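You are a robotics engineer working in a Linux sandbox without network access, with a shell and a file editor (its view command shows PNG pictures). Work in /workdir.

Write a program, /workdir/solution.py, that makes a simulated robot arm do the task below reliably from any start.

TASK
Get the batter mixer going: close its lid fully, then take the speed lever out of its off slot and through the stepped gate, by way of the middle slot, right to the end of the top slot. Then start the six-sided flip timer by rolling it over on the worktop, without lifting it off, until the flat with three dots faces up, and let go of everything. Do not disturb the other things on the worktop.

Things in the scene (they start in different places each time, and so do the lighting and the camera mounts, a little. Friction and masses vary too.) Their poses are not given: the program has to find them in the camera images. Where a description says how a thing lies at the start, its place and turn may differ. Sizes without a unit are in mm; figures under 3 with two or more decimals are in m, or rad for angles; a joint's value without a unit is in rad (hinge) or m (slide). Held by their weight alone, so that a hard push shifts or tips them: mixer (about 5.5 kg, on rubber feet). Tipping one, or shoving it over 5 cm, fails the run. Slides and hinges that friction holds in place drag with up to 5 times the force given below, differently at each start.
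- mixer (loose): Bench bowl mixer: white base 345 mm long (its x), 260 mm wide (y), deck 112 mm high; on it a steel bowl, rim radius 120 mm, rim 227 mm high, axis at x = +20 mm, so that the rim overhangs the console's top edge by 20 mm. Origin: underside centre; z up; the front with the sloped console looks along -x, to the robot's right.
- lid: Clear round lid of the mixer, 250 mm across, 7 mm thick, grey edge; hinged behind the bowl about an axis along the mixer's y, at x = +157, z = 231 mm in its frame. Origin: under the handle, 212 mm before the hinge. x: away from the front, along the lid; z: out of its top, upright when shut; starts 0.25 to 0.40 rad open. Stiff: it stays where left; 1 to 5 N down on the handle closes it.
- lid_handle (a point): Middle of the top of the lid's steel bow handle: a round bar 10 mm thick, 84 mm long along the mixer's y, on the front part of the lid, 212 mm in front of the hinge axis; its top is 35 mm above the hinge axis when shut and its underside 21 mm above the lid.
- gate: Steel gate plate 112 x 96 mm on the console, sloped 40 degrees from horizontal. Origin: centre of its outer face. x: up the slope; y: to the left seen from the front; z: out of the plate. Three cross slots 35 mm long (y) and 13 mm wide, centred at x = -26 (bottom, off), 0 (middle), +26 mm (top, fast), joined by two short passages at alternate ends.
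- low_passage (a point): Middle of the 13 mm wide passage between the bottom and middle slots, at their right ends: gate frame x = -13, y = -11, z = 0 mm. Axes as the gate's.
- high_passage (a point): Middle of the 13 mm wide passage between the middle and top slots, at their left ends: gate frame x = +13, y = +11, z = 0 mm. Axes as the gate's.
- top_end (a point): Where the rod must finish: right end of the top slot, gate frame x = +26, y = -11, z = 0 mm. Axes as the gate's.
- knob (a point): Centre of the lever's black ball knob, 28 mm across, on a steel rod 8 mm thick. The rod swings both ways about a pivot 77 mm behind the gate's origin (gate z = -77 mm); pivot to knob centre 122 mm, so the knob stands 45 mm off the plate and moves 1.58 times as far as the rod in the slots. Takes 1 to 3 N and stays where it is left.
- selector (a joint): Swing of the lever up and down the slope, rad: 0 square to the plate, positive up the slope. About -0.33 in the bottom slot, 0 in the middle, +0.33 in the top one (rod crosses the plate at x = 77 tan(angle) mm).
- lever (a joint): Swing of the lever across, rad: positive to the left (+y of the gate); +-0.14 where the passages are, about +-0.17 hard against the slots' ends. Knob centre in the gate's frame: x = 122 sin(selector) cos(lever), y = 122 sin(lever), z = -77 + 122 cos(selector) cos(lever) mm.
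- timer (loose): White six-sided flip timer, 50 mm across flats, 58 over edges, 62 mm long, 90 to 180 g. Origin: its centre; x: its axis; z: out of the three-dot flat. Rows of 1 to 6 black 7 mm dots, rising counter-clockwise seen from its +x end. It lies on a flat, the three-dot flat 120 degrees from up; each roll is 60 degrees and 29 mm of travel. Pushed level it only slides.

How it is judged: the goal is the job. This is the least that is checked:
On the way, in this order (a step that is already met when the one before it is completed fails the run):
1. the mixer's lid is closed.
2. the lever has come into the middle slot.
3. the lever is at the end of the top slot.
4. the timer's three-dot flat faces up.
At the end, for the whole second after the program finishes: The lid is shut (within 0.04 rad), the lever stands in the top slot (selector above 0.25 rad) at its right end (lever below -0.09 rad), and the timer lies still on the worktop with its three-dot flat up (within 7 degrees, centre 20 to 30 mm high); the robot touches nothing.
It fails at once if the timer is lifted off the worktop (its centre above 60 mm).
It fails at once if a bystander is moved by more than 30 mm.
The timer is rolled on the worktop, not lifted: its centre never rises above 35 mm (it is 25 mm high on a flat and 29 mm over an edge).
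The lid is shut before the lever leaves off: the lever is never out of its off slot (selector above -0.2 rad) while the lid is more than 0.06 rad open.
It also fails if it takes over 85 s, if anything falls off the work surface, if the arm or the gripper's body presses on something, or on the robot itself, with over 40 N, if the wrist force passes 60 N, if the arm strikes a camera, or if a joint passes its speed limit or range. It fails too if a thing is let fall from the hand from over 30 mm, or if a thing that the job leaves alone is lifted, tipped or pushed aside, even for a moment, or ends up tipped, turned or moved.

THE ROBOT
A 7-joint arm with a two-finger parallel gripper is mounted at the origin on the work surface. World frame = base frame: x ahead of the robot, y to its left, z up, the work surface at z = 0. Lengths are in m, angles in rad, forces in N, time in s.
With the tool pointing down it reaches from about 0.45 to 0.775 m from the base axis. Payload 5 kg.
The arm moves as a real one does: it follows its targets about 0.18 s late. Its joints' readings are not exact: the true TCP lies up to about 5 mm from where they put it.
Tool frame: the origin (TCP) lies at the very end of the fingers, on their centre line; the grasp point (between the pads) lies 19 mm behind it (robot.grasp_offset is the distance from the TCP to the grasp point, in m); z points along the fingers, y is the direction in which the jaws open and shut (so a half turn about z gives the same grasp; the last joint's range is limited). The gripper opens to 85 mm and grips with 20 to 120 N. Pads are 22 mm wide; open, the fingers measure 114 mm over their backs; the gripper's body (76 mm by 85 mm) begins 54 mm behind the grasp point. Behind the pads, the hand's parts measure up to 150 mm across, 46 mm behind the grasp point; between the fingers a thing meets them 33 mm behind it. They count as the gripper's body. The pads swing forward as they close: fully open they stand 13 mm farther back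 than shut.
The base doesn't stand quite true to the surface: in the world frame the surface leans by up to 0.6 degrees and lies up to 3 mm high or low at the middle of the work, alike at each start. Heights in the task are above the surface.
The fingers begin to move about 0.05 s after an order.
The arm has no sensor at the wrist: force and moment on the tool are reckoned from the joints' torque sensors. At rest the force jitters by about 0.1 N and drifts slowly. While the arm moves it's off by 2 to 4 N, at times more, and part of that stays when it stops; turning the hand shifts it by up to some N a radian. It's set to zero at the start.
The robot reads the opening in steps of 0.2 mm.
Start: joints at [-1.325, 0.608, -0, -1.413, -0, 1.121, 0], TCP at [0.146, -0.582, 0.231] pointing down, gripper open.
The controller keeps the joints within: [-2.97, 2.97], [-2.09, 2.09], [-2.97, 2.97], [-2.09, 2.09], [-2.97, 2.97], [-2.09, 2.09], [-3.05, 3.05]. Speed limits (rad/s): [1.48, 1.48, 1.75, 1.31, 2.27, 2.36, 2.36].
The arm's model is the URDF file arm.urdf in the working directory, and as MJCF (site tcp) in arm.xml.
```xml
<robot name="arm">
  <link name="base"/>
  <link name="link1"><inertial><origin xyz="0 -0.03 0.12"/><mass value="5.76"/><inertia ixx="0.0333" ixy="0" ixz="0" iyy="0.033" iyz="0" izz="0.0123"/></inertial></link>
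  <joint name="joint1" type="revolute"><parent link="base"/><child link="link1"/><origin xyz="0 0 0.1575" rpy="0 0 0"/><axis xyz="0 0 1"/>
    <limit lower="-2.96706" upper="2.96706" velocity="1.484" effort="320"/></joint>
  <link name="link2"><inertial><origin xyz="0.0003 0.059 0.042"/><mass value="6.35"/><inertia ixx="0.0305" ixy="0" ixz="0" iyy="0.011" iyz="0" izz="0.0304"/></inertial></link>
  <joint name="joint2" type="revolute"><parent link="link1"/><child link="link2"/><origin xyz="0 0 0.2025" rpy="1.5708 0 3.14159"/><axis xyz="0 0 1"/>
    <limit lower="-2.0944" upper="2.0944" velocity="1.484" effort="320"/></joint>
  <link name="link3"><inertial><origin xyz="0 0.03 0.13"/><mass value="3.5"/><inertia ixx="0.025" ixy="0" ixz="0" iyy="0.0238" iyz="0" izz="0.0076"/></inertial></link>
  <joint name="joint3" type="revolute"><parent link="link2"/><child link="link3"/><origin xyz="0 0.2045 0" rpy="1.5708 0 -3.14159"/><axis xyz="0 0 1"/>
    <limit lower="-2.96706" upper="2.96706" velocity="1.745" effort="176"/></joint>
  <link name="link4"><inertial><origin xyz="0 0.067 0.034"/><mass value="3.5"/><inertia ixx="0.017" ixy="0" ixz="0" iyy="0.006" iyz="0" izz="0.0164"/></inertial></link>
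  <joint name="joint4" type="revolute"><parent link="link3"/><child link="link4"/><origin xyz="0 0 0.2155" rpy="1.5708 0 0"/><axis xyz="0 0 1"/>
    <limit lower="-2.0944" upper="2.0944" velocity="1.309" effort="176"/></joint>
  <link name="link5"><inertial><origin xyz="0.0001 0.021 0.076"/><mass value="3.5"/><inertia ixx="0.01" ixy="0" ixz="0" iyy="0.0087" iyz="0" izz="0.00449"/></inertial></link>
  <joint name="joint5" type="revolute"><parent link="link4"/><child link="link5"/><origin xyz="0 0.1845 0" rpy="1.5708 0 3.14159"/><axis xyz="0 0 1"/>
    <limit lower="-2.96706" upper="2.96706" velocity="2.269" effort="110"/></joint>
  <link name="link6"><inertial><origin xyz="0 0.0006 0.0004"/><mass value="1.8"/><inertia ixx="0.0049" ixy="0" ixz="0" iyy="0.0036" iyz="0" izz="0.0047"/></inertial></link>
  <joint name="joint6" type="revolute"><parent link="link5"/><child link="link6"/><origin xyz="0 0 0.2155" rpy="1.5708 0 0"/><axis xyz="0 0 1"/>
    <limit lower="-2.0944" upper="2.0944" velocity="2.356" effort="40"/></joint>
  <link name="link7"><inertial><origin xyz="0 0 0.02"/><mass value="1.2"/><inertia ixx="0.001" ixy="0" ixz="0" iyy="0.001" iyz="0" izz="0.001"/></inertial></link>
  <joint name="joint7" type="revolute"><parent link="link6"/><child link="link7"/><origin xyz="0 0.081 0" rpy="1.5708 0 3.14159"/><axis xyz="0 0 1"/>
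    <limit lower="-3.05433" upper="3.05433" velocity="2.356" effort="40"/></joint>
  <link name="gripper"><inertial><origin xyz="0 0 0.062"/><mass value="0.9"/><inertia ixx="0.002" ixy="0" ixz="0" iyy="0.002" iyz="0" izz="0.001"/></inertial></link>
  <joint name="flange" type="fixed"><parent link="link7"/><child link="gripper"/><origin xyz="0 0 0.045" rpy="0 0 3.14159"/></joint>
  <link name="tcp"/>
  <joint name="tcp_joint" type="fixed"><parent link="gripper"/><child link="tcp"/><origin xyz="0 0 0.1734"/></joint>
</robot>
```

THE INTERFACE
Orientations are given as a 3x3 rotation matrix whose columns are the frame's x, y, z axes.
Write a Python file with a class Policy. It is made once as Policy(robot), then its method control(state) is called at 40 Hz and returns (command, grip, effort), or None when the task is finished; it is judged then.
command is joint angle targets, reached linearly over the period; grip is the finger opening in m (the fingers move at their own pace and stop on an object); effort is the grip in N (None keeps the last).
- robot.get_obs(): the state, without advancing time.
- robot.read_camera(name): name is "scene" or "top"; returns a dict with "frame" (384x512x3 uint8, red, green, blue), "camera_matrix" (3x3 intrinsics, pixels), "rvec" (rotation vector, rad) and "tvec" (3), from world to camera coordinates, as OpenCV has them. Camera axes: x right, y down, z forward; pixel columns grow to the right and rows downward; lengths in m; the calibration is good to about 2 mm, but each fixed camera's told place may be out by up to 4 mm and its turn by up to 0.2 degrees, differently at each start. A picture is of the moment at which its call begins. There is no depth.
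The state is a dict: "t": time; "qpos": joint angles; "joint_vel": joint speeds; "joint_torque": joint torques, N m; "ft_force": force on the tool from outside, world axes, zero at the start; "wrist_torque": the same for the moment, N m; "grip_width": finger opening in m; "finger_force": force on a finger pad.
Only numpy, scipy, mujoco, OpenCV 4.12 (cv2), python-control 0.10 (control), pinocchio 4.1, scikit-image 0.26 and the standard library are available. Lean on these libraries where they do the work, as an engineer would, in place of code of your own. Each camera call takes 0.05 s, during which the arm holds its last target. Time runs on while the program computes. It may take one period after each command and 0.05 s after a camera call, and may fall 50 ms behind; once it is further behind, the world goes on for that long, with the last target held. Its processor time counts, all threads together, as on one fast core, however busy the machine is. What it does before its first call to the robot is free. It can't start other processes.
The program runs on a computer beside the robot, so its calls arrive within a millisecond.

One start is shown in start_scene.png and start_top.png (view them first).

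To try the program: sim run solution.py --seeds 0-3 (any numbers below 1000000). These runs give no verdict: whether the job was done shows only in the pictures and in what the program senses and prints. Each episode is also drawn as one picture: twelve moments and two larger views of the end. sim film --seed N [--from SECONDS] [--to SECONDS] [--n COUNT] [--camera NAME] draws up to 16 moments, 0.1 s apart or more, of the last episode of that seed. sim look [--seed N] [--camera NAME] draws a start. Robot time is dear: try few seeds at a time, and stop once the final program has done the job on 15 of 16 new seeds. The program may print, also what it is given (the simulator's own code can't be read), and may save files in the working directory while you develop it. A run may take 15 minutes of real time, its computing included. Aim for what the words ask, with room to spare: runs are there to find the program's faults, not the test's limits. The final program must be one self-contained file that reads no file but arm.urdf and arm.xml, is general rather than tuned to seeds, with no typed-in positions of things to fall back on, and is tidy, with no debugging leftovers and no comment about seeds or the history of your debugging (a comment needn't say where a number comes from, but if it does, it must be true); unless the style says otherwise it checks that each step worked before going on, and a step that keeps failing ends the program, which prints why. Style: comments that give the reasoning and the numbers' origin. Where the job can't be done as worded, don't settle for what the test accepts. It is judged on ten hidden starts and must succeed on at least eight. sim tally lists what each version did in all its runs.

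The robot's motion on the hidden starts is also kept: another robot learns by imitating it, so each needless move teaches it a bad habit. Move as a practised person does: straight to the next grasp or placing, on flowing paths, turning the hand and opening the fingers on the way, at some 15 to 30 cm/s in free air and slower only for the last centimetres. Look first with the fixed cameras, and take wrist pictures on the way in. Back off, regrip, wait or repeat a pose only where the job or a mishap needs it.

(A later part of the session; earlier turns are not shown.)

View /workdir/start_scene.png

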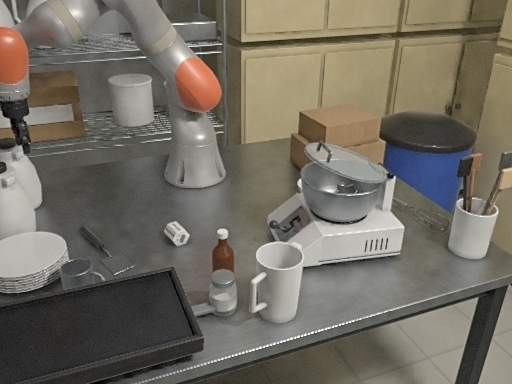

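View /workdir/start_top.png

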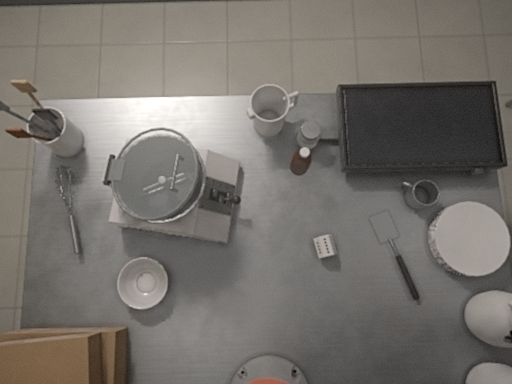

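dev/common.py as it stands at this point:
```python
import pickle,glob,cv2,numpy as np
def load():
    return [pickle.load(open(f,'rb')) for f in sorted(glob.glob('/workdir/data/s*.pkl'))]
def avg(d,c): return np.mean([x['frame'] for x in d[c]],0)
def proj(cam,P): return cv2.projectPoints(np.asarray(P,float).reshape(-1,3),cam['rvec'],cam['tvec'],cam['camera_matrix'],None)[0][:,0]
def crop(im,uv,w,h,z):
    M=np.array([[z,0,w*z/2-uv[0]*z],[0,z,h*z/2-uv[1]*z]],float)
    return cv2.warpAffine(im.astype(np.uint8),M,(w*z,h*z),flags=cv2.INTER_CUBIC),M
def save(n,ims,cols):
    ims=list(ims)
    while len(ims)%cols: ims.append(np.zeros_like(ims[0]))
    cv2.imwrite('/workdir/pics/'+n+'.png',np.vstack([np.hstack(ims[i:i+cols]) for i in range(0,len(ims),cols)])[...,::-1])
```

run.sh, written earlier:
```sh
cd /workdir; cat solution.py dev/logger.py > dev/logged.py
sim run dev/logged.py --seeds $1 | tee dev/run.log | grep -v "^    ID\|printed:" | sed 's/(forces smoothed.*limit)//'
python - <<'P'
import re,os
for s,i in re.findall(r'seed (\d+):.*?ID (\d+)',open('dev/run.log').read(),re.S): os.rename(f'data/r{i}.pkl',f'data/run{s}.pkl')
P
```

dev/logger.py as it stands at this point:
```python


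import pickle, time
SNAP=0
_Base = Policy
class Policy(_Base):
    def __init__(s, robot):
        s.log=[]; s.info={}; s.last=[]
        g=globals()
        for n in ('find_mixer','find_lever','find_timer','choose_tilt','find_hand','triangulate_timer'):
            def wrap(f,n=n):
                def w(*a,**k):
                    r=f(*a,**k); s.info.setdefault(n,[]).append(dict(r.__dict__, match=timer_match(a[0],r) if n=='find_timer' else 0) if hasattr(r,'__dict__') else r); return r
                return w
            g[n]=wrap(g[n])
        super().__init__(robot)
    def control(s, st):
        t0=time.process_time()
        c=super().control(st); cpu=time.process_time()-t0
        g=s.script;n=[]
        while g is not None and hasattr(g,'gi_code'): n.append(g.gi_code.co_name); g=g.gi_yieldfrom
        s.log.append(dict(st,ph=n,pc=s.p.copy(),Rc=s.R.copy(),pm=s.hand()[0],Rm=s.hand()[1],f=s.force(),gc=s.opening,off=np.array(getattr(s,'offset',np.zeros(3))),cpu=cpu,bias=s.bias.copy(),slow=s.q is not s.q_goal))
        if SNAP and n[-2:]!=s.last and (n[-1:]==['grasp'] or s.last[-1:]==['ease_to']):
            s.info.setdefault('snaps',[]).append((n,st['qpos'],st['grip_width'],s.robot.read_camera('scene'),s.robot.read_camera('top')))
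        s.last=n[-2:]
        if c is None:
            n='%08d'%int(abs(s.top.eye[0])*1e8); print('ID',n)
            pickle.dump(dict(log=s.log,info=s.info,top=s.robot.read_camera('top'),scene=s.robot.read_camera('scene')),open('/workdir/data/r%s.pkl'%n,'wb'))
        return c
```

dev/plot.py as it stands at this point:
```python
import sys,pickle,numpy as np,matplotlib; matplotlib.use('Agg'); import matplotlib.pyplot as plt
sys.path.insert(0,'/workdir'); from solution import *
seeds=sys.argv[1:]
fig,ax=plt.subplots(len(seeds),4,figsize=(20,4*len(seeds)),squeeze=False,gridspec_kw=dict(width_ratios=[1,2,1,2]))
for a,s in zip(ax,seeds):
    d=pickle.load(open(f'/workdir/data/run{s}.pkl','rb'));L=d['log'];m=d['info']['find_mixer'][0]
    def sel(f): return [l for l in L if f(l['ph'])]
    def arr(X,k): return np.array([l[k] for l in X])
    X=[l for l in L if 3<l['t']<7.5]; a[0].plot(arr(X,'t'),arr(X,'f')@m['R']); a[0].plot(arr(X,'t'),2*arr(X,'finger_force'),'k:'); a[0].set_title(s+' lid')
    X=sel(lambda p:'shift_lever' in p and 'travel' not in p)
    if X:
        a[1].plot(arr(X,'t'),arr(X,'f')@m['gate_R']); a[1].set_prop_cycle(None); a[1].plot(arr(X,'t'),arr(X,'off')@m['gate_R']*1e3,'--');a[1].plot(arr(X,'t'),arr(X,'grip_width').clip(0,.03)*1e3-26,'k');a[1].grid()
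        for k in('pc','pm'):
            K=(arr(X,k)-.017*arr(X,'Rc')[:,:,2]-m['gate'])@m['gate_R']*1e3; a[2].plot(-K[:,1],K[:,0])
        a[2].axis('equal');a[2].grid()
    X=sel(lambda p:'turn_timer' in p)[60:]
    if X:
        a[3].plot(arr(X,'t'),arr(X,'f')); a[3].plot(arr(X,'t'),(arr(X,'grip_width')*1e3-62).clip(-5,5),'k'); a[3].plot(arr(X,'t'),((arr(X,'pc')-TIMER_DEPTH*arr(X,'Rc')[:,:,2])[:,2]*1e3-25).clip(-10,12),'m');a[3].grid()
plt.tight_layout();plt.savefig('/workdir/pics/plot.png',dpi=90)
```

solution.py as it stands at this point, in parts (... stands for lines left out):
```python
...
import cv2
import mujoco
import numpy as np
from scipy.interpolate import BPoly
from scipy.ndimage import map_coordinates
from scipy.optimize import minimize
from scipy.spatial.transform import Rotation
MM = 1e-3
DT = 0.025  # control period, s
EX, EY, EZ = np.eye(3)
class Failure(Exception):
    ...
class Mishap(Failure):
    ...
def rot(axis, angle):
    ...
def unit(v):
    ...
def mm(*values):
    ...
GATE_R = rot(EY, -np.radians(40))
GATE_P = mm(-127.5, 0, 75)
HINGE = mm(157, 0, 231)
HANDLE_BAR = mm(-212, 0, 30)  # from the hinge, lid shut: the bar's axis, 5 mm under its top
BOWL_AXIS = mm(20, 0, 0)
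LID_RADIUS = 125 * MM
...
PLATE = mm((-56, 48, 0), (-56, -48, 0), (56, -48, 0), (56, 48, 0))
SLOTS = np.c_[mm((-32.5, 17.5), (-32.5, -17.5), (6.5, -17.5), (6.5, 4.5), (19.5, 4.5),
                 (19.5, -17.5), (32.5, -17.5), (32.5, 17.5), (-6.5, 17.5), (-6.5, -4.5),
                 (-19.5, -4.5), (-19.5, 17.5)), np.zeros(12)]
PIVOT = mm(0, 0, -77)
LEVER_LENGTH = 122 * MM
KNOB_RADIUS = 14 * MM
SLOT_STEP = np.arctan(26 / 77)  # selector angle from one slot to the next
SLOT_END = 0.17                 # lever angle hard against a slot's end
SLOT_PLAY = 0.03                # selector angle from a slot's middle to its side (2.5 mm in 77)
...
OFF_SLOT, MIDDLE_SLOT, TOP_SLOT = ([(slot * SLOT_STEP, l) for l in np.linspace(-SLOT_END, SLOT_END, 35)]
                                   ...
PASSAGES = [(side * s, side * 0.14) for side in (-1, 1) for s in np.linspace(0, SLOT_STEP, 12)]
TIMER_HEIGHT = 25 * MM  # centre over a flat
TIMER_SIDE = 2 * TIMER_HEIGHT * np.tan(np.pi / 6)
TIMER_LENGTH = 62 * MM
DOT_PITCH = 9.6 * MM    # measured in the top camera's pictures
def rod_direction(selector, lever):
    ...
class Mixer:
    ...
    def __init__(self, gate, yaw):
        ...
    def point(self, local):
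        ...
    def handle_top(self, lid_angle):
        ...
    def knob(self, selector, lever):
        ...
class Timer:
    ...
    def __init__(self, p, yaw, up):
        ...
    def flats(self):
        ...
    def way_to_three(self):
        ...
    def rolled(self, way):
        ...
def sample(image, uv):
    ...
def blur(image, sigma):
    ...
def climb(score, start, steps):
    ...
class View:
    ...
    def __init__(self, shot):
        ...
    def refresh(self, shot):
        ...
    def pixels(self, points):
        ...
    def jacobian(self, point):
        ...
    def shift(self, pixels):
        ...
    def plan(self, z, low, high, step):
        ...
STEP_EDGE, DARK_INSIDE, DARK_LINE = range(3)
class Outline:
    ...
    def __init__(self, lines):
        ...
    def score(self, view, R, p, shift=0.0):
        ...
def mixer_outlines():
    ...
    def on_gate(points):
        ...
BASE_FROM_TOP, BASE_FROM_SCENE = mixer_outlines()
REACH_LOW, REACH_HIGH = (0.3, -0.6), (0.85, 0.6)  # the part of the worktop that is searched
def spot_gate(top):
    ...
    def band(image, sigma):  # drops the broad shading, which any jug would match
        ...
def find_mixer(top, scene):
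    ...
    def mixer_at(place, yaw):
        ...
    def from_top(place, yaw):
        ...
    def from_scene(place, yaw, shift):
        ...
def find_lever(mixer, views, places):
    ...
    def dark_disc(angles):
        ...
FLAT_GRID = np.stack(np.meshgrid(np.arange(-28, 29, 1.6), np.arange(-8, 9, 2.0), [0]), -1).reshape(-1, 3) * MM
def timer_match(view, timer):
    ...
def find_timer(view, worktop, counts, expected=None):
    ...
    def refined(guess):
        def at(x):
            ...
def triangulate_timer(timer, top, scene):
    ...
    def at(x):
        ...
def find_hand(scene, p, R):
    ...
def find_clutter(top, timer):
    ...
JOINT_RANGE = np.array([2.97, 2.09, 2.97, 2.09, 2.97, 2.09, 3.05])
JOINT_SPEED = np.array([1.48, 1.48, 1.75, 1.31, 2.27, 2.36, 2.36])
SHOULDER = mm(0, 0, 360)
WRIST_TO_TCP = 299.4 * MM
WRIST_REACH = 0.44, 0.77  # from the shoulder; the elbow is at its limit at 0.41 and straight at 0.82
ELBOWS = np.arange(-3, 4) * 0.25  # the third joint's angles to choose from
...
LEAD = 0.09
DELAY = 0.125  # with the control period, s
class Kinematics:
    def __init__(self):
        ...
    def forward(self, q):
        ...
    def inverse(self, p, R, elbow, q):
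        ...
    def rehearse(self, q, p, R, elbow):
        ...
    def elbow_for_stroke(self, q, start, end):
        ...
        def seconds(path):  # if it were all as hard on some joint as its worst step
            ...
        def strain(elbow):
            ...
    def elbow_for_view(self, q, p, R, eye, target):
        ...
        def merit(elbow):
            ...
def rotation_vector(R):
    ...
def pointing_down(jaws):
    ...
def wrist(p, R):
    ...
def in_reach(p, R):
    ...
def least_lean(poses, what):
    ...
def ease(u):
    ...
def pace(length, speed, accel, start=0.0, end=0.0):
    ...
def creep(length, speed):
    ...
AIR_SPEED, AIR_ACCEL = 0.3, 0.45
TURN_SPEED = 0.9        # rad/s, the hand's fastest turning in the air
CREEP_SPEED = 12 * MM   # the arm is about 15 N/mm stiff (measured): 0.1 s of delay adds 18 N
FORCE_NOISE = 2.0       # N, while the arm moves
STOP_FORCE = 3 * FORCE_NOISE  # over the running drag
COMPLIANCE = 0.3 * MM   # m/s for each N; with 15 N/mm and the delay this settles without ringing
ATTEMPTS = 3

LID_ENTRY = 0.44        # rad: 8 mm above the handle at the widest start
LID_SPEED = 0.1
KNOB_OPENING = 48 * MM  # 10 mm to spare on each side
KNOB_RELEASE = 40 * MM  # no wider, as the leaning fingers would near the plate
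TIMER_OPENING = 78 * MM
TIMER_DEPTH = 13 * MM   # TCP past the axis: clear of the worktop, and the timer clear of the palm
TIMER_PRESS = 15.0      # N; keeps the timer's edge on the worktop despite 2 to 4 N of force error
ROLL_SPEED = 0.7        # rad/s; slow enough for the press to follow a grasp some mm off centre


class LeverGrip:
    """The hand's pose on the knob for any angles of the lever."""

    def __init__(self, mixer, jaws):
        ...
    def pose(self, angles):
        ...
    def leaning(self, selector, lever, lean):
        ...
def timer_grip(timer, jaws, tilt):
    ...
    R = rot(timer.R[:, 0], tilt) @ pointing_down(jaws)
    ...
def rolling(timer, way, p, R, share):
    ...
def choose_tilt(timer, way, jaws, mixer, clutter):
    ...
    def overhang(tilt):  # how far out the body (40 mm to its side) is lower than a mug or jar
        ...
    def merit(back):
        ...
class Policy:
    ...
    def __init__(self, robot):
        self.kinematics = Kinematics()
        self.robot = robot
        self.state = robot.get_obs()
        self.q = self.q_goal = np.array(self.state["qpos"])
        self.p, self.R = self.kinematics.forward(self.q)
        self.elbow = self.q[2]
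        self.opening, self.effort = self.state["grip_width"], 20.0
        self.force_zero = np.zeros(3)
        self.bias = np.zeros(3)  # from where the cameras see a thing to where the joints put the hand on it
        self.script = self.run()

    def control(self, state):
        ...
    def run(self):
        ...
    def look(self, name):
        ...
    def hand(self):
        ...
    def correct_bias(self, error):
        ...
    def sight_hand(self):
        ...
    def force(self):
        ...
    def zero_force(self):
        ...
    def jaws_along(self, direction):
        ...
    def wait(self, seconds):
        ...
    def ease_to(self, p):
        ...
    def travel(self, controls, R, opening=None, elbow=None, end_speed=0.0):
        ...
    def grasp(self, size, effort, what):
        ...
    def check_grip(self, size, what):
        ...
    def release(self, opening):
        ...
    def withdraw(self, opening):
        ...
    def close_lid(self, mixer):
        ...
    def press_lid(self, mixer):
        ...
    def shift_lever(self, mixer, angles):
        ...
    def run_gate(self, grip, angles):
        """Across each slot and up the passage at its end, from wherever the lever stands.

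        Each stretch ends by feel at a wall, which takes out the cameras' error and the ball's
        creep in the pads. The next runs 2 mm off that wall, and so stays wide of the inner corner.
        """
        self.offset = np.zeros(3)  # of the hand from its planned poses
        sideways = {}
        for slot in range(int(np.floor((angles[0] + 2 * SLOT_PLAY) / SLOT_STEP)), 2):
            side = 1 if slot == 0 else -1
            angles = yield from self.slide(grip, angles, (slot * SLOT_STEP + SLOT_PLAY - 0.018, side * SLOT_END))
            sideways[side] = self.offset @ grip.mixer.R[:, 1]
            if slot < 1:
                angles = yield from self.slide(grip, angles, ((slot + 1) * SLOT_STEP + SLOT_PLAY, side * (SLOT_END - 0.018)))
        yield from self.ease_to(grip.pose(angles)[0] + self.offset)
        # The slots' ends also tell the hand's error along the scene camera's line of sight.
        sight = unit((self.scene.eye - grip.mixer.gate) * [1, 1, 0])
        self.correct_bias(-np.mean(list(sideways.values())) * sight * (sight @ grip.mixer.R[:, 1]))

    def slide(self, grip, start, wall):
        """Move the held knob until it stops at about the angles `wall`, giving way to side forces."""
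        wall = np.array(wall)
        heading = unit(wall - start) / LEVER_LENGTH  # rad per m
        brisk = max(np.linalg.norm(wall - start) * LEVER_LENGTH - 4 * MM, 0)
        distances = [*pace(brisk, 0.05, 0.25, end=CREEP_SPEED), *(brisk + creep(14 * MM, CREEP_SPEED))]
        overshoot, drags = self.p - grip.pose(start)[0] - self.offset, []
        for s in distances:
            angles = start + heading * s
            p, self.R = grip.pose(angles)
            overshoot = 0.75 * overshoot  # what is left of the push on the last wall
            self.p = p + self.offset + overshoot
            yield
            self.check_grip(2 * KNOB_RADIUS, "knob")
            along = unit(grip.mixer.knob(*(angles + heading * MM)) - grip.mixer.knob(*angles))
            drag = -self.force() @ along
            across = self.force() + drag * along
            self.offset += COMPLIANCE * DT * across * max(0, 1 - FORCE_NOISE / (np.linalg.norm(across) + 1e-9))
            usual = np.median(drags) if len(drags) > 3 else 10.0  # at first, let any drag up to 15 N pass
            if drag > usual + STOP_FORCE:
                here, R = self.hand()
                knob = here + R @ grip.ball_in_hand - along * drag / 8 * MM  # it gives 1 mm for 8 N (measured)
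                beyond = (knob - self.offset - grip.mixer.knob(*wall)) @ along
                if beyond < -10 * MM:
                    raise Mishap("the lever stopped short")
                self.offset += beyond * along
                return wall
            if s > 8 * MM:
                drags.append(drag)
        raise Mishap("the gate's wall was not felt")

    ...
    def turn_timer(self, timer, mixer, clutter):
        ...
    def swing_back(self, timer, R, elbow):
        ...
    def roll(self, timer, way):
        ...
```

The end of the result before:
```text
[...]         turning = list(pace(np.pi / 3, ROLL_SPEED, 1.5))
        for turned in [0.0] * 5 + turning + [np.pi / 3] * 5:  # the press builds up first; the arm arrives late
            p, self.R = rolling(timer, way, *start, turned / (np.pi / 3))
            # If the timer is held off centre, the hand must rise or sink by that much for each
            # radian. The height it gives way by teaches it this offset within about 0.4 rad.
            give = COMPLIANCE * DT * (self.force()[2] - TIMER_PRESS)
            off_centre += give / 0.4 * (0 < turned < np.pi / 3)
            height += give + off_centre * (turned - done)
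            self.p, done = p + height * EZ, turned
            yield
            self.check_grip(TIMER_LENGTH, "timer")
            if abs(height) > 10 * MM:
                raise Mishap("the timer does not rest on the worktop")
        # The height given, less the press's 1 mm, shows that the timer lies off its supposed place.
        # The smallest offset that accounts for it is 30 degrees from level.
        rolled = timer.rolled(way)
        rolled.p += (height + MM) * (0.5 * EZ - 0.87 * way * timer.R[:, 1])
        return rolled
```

```bash
cd /workdir; python - <<'E'
s=open('solution.py').read()
def rep(a,b):
    global s
    assert s.count(a)==1,a
    s=s.replace(a,b)
rep('''        self.script = self.run()
''','''        self.offset = np.zeros(3)  # of the hand from its planned poses on the knob
        self.top = self.scene = None
        self.script = self.run()
''')
rep('''        self.offset = np.zeros(3)  # of the hand from its planned poses
        sideways = {}
''','''        self.offset, sideways, wide = np.zeros(3), {}, 2 * MM / LEVER_LENGTH
        tolerance = 10 * MM  # for the first wall; the others are placed from it
''')
rep('''            angles = yield from self.slide(grip, angles, (slot * SLOT_STEP + SLOT_PLAY - 0.018, side * SLOT_END))
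            sideways[side] = self.offset @ grip.mixer.R[:, 1]
            if slot < 1:
                angles = yield from self.slide(grip, angles, ((slot + 1) * SLOT_STEP + SLOT_PLAY, side * (SLOT_END - 0.018)))
''','''            upper_wall = slot * SLOT_STEP + SLOT_PLAY
            angles = yield from self.slide(grip, angles, (upper_wall - wide, side * SLOT_END), tolerance)
            sideways[side], tolerance = self.offset @ grip.mixer.R[:, 1], 6 * MM
            if slot < 1:
                angles = yield from self.slide(grip, angles, (upper_wall + SLOT_STEP, side * (SLOT_END - wide)), tolerance)
''')
rep("def slide(self, grip, start, wall):","def slide(self, grip, start, wall, tolerance):")
rep("if beyond < -10 * MM:","if beyond < -tolerance:")
rep("# N; keeps the timer's edge on the worktop despite 2 to 4 N of force error","# N; keeps its edge on the worktop though the reading drifts by up to 7 N (measured)")
open('solution.py','w').write(s)
s=open('dev/logger.py').read()
s=s.replace("        super().__init__(robot)\n","""        super().__init__(robot)
        class Spy:
            def read_camera(_,n):
                r=robot.read_camera(n); s.info.setdefault('first_'+n,r); return r
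        s.robot=Spy()
""")
open('dev/logger.py','w').write(s)
E
cat > dev/diff.py <<'E'
import sys; from common import *
ims=[]
for s in sys.argv[1:]:
    d=pickle.load(open(f'/workdir/data/run{s}.pkl','rb'))
    a,b=[cv2.cvtColor(x['frame'],cv2.COLOR_RGB2GRAY) for x in(d['info']['first_top'],d['top'])]
    im=np.dstack([a,b,b])[50:340]; im=(255*(im/255)**.8).astype(np.uint8).copy(); cv2.putText(im,s,(5,20),0,.7,(255,255,0),2); ims.append(im)
save('z1',ims,4 if len(ims)>9 else 3)
E
bash dev/run.sh 2,4,12,15,18,22; python dev/plot.py 2 4 12 18 22; python dev/summ.py 2 4 12 15 18 22; python dev/diff.py 2 4 12 15 18 22
```

View /workdir/pics/plot.png

View /workdir/pics/z1.png

```text
seed 2: ran (27.85 s, 0.35 s of it while the program computed)
  peaks : {'wrist_N': 25.73, 'joint_speed': 0.63}
    Done: lid shut, lever at the end of the top slot, three dots up.
seed 4: ran (29.01 s, 0.43 s of it while the program computed)
  peaks : {'wrist_N': 24.27, 'joint_speed': 0.75}
    Done: lid shut, lever at the end of the top slot, three dots up.
seed 12: ran (27.38 s, 0.33 s of it while the program computed)
  peaks : {'wrist_N': 21.67, 'joint_speed': 0.6}
    Done: lid shut, lever at the end of the top slot, three dots up.
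seed 15: ran (29.24 s, 0.47 s of it while the program computed)
  peaks : {'wrist_N': 22.07, 'joint_speed': 0.72}
    Done: lid shut, lever at the end of the top slot, three dots up.
seed 18: ran (27.48 s, 0.28 s of it while the program computed)
  peaks : {'wrist_N': 20.67, 'joint_speed': 0.62}
    Done: lid shut, lever at the end of the top slot, three dots up.
seed 22: ran (28.7 s, 0.33 s of it while the program computed)
  peaks : {'wrist_N': 24.43, 'joint_speed': 0.62}
    Done: lid shut, lever at the end of the top slot, three dots up.
seed 2 drawn, picture: /workdir/pics/film_44_2.png
seed 4 drawn, picture: /workdir/pics/film_44_4.png
seed 12 drawn, picture: /workdir/pics/film_44_12.png
seed 15 drawn, picture: /workdir/pics/film_44_15.png
seed 18 drawn, picture: /workdir/pics/film_44_18.png
seed 22 drawn, picture: /workdir/pics/film_44_22.png
6 run
   2 bias [-4.7  3.1 -2.9] off [3.1 5.6 0.7] wmin 26.5 Fmax 15 | dz 3.4 press 13..26 drift -3 | dz 0.4 press 12..23 drift 0 | up 3 match 0.98 dyaw -2 slow 0 tilt [-35.0 -45.0] lever 0.32 -0.18 moved 0.1
   4 bias [ 3.2  3.4 -1.2] off [ 3.4 -0.1  2.4] wmin 26.3 Fmax 17 | dz -1.0 press 10..24 drift -1 | dz -2.2 press 8..23 drift 2 | up 3 match 0.96 dyaw -1 slow 2 tilt [-30.0 -30.0] lever 0.33 -0.18 moved 0.3
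  12 bias [-3.0  1.4  2.5] off [ 4.0  4.1 -0.5] wmin 26.5 Fmax 15 | dz -1.7 press 9..21 drift 2 | dz -1.4 press 9..21 drift 1 | up 3 match 0.79 dyaw 1 slow 0 tilt [-25.0 -30.0] lever 0.35 -0.16 moved 0.3
  15 bias [-0.5  0.3  0.7] off [5.6 1.1 1.1] wmin 26.3 Fmax 18 | dz -0.8 press 9..23 drift 1 | dz -2.2 press 8..20 drift 2 | up 3 match 0.83 dyaw -0 slow 8 tilt [-45.0 -45.0] lever 0.34 -0.18 moved 0.1
  18 bias [-3.4 -1.2  1.4] off [3.5 2.8 1.1] wmin 26.5 Fmax 14 | dz -2.6 press 9..22 drift 1 | dz -1.8 press 8..19 drift 2 | up 3 match 0.93 dyaw -1 slow 0 tilt [-30.0 -30.0] lever 0.34 -0.17 moved 0.9
  22 bias [-0.2  2.4 -1.9] off [ 1.5  1.5 -0.6] wmin 26.5 Fmax 17 | dz -1.2 press 9..21 drift -1 | dz -3.7 press 9..24 drift -1 | up 3 match 0.97 dyaw -2 slow 0 tilt [-45.0 -45.0] lever 0.34 -0.17 moved 0.1
```

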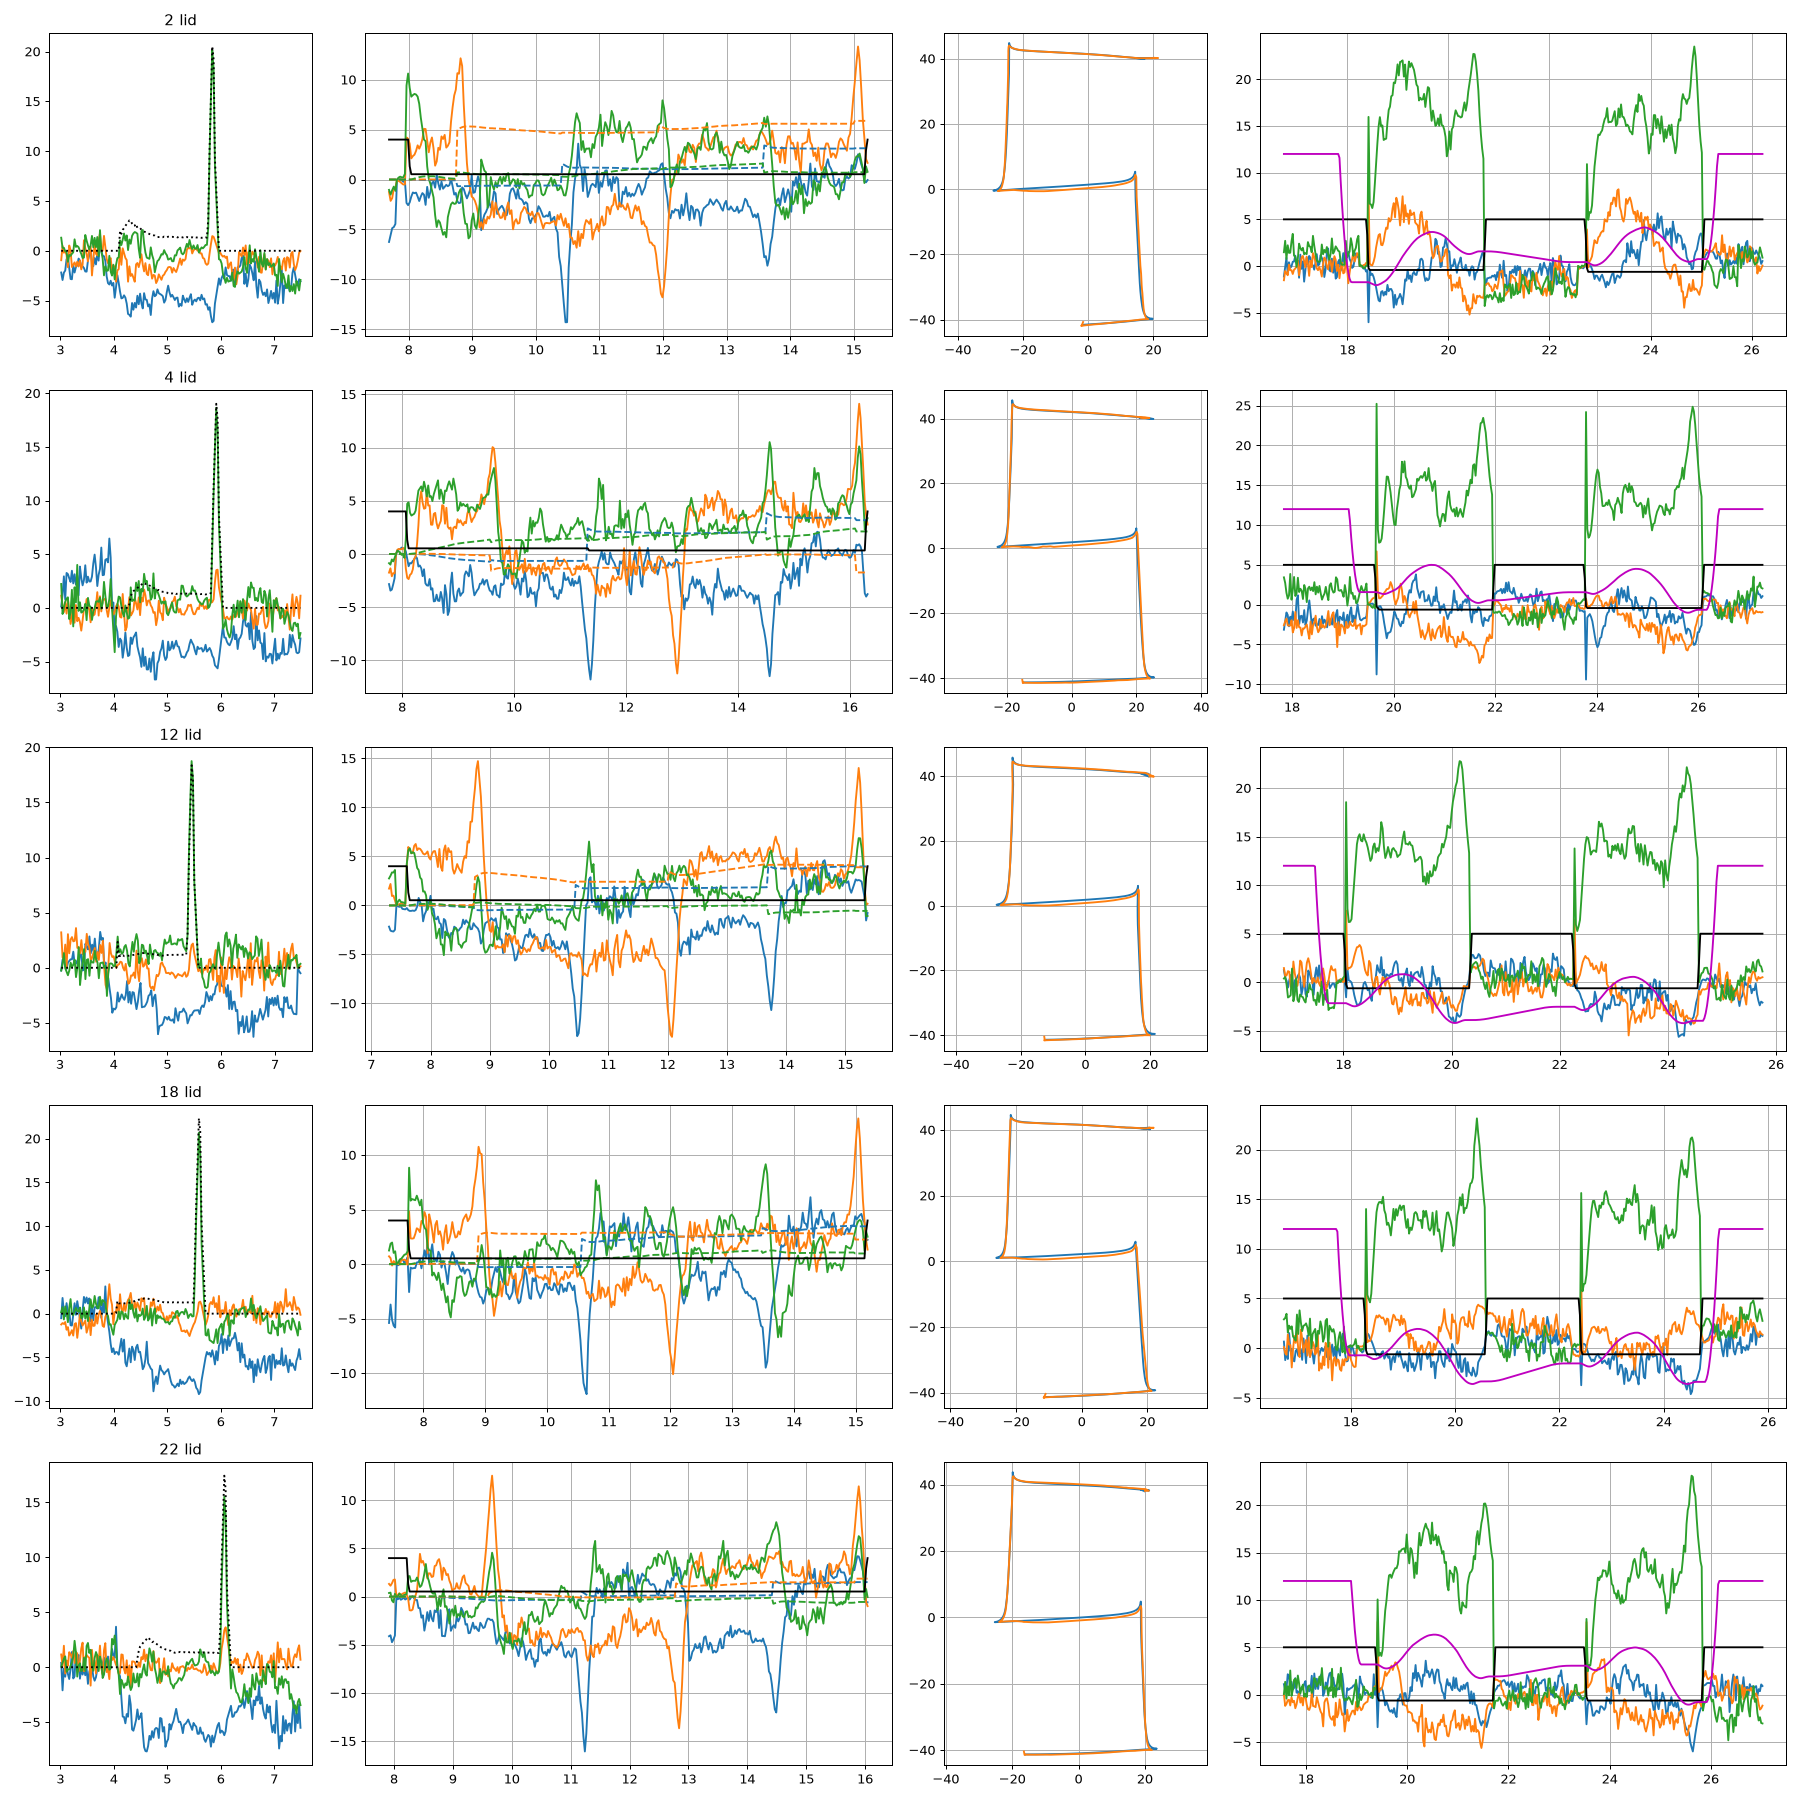

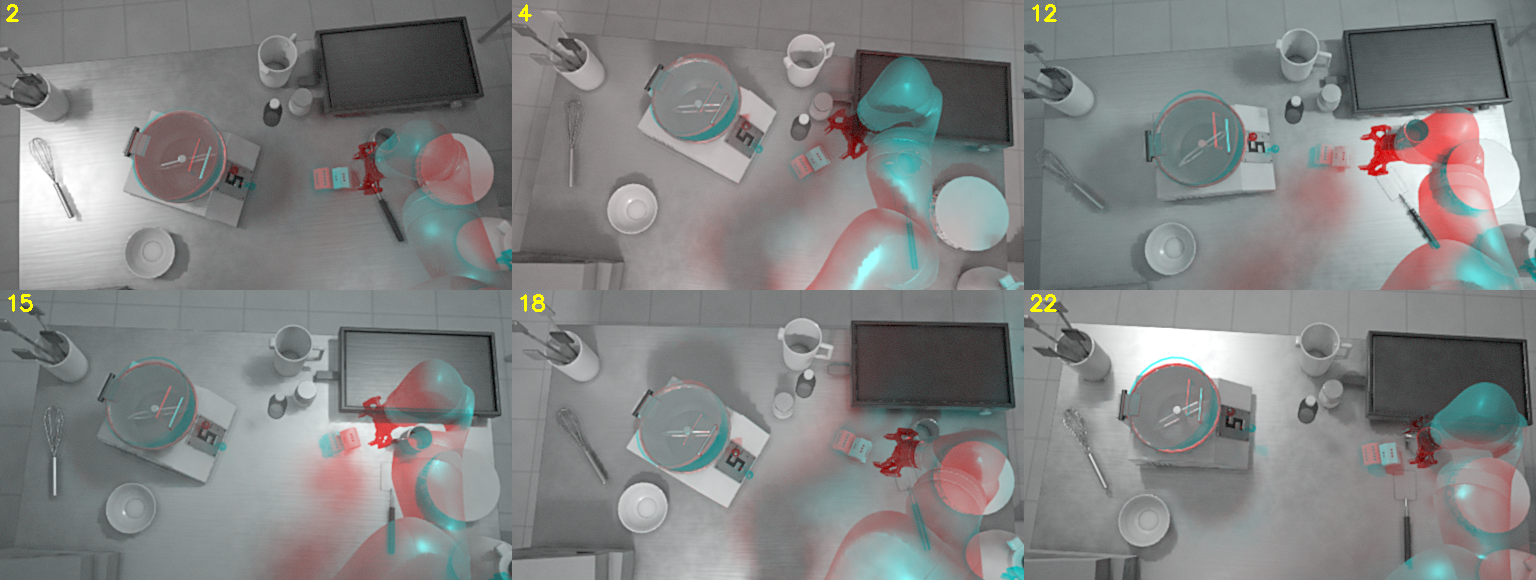

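```bash
cd /workdir; cat > dev/tm.py <<'E'
import sys,os; sys.path.insert(0,'/workdir'); os.chdir('/workdir')
from common import *
import solution as S
from solution import *
D=load(); cases=[]
for d in D: cases.append((View(d['top'][0]),5))
for f in sorted(glob.glob('data/run*.pkl')): cases.append((View(pickle.load(open(f,'rb'))['top']),3))
T=[find_timer(v,0,(u,)) for v,u in cases]
def mk(half,detrend):
    G=np.stack(np.meshgrid(np.arange(-28,29,1.6),np.arange(-half,half+.1,2.0),[0]),-1).reshape(-1,3)*MM
    B=np.linalg.qr(np.c_[np.ones(len(G)),G[:,1],G[:,1]**2][:,:detrend+1])[0]
    def tm(view,timer):
        M,W=[],[];sight=unit(view.eye-timer.p)
        for dots,R in timer.flats():
            f=R[:,2]@sight
            if f>.3:
                uv=view.pixels(dots.mean(0)+G@R.T); gaps=((uv[:,None]-view.pixels(dots))**2).sum(-1)
                a=-np.exp(-gaps/(2*.9**2)).sum(1); b=sample(view.log,uv)
                M.append(unit(a-B@(B.T@a))@unit(b-B@(B.T@b)+1e-9));W.append(f-.3)
        return np.average(M,weights=W)
    return tm
for half,dt in((8,0),(8,1),(6,1),(6,0),(4,1),(6,2)):
    tm=mk(half,dt); good=[];marg=[]
    for (v,u),t in zip(cases,T):
        def best(up,dy,dx=0): return climb(lambda x:tm(v,Timer(np.r_[x[:2],t.p[2]],x[2],up)),np.r_[(t.p+dx*t.R[:,0])[:2],t.yaw+dy],[MM,MM,.05])[1]
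        g=best(u,0);good.append(g);marg.append((g-best(u,np.pi),g-max(best(u+1,0,.0048),best(u-1,0,.0048),best(u-2 if u==5 else 5,0))))
    print(half,dt,np.sort(good)[:4].round(2),np.median(good).round(2),np.min(marg,0).round(2))
E
cd dev; python tm.py; cd ..; cat > dev/diffs.py <<'E'
import sys; from common import *
ims=[]
for s in sys.argv[1:]:
    d=pickle.load(open(f'/workdir/data/run{s}.pkl','rb'))
    a,b=[cv2.cvtColor(x['frame'],cv2.COLOR_RGB2GRAY) for x in(d['info']['first_scene'],d['scene'])]
    im=np.dstack([a,b,b])[110:350]; im=(255*(im/255)**.8).astype(np.uint8).copy(); cv2.putText(im,s,(5,20),0,.7,(255,255,0),2); ims.append(im)
save('z2',ims,4 if len(ims)>9 else 3)
E
python dev/diffs.py 2 4 12 15 18 22
```

View /workdir/pics/z2.png

```text
Traceback (most recent call last):
  File "/workdir/dev/tm.py", line 8, in <module>
    T=[find_timer(v,0,(u,)) for v,u in cases]
       ~~~~~~~~~~^^^^^^^^^^
  File "/workdir/solution.py", line 363, in find_timer
    raise Failure("the timer is not to be seen")
solution.Failure: the timer is not to be seen
```

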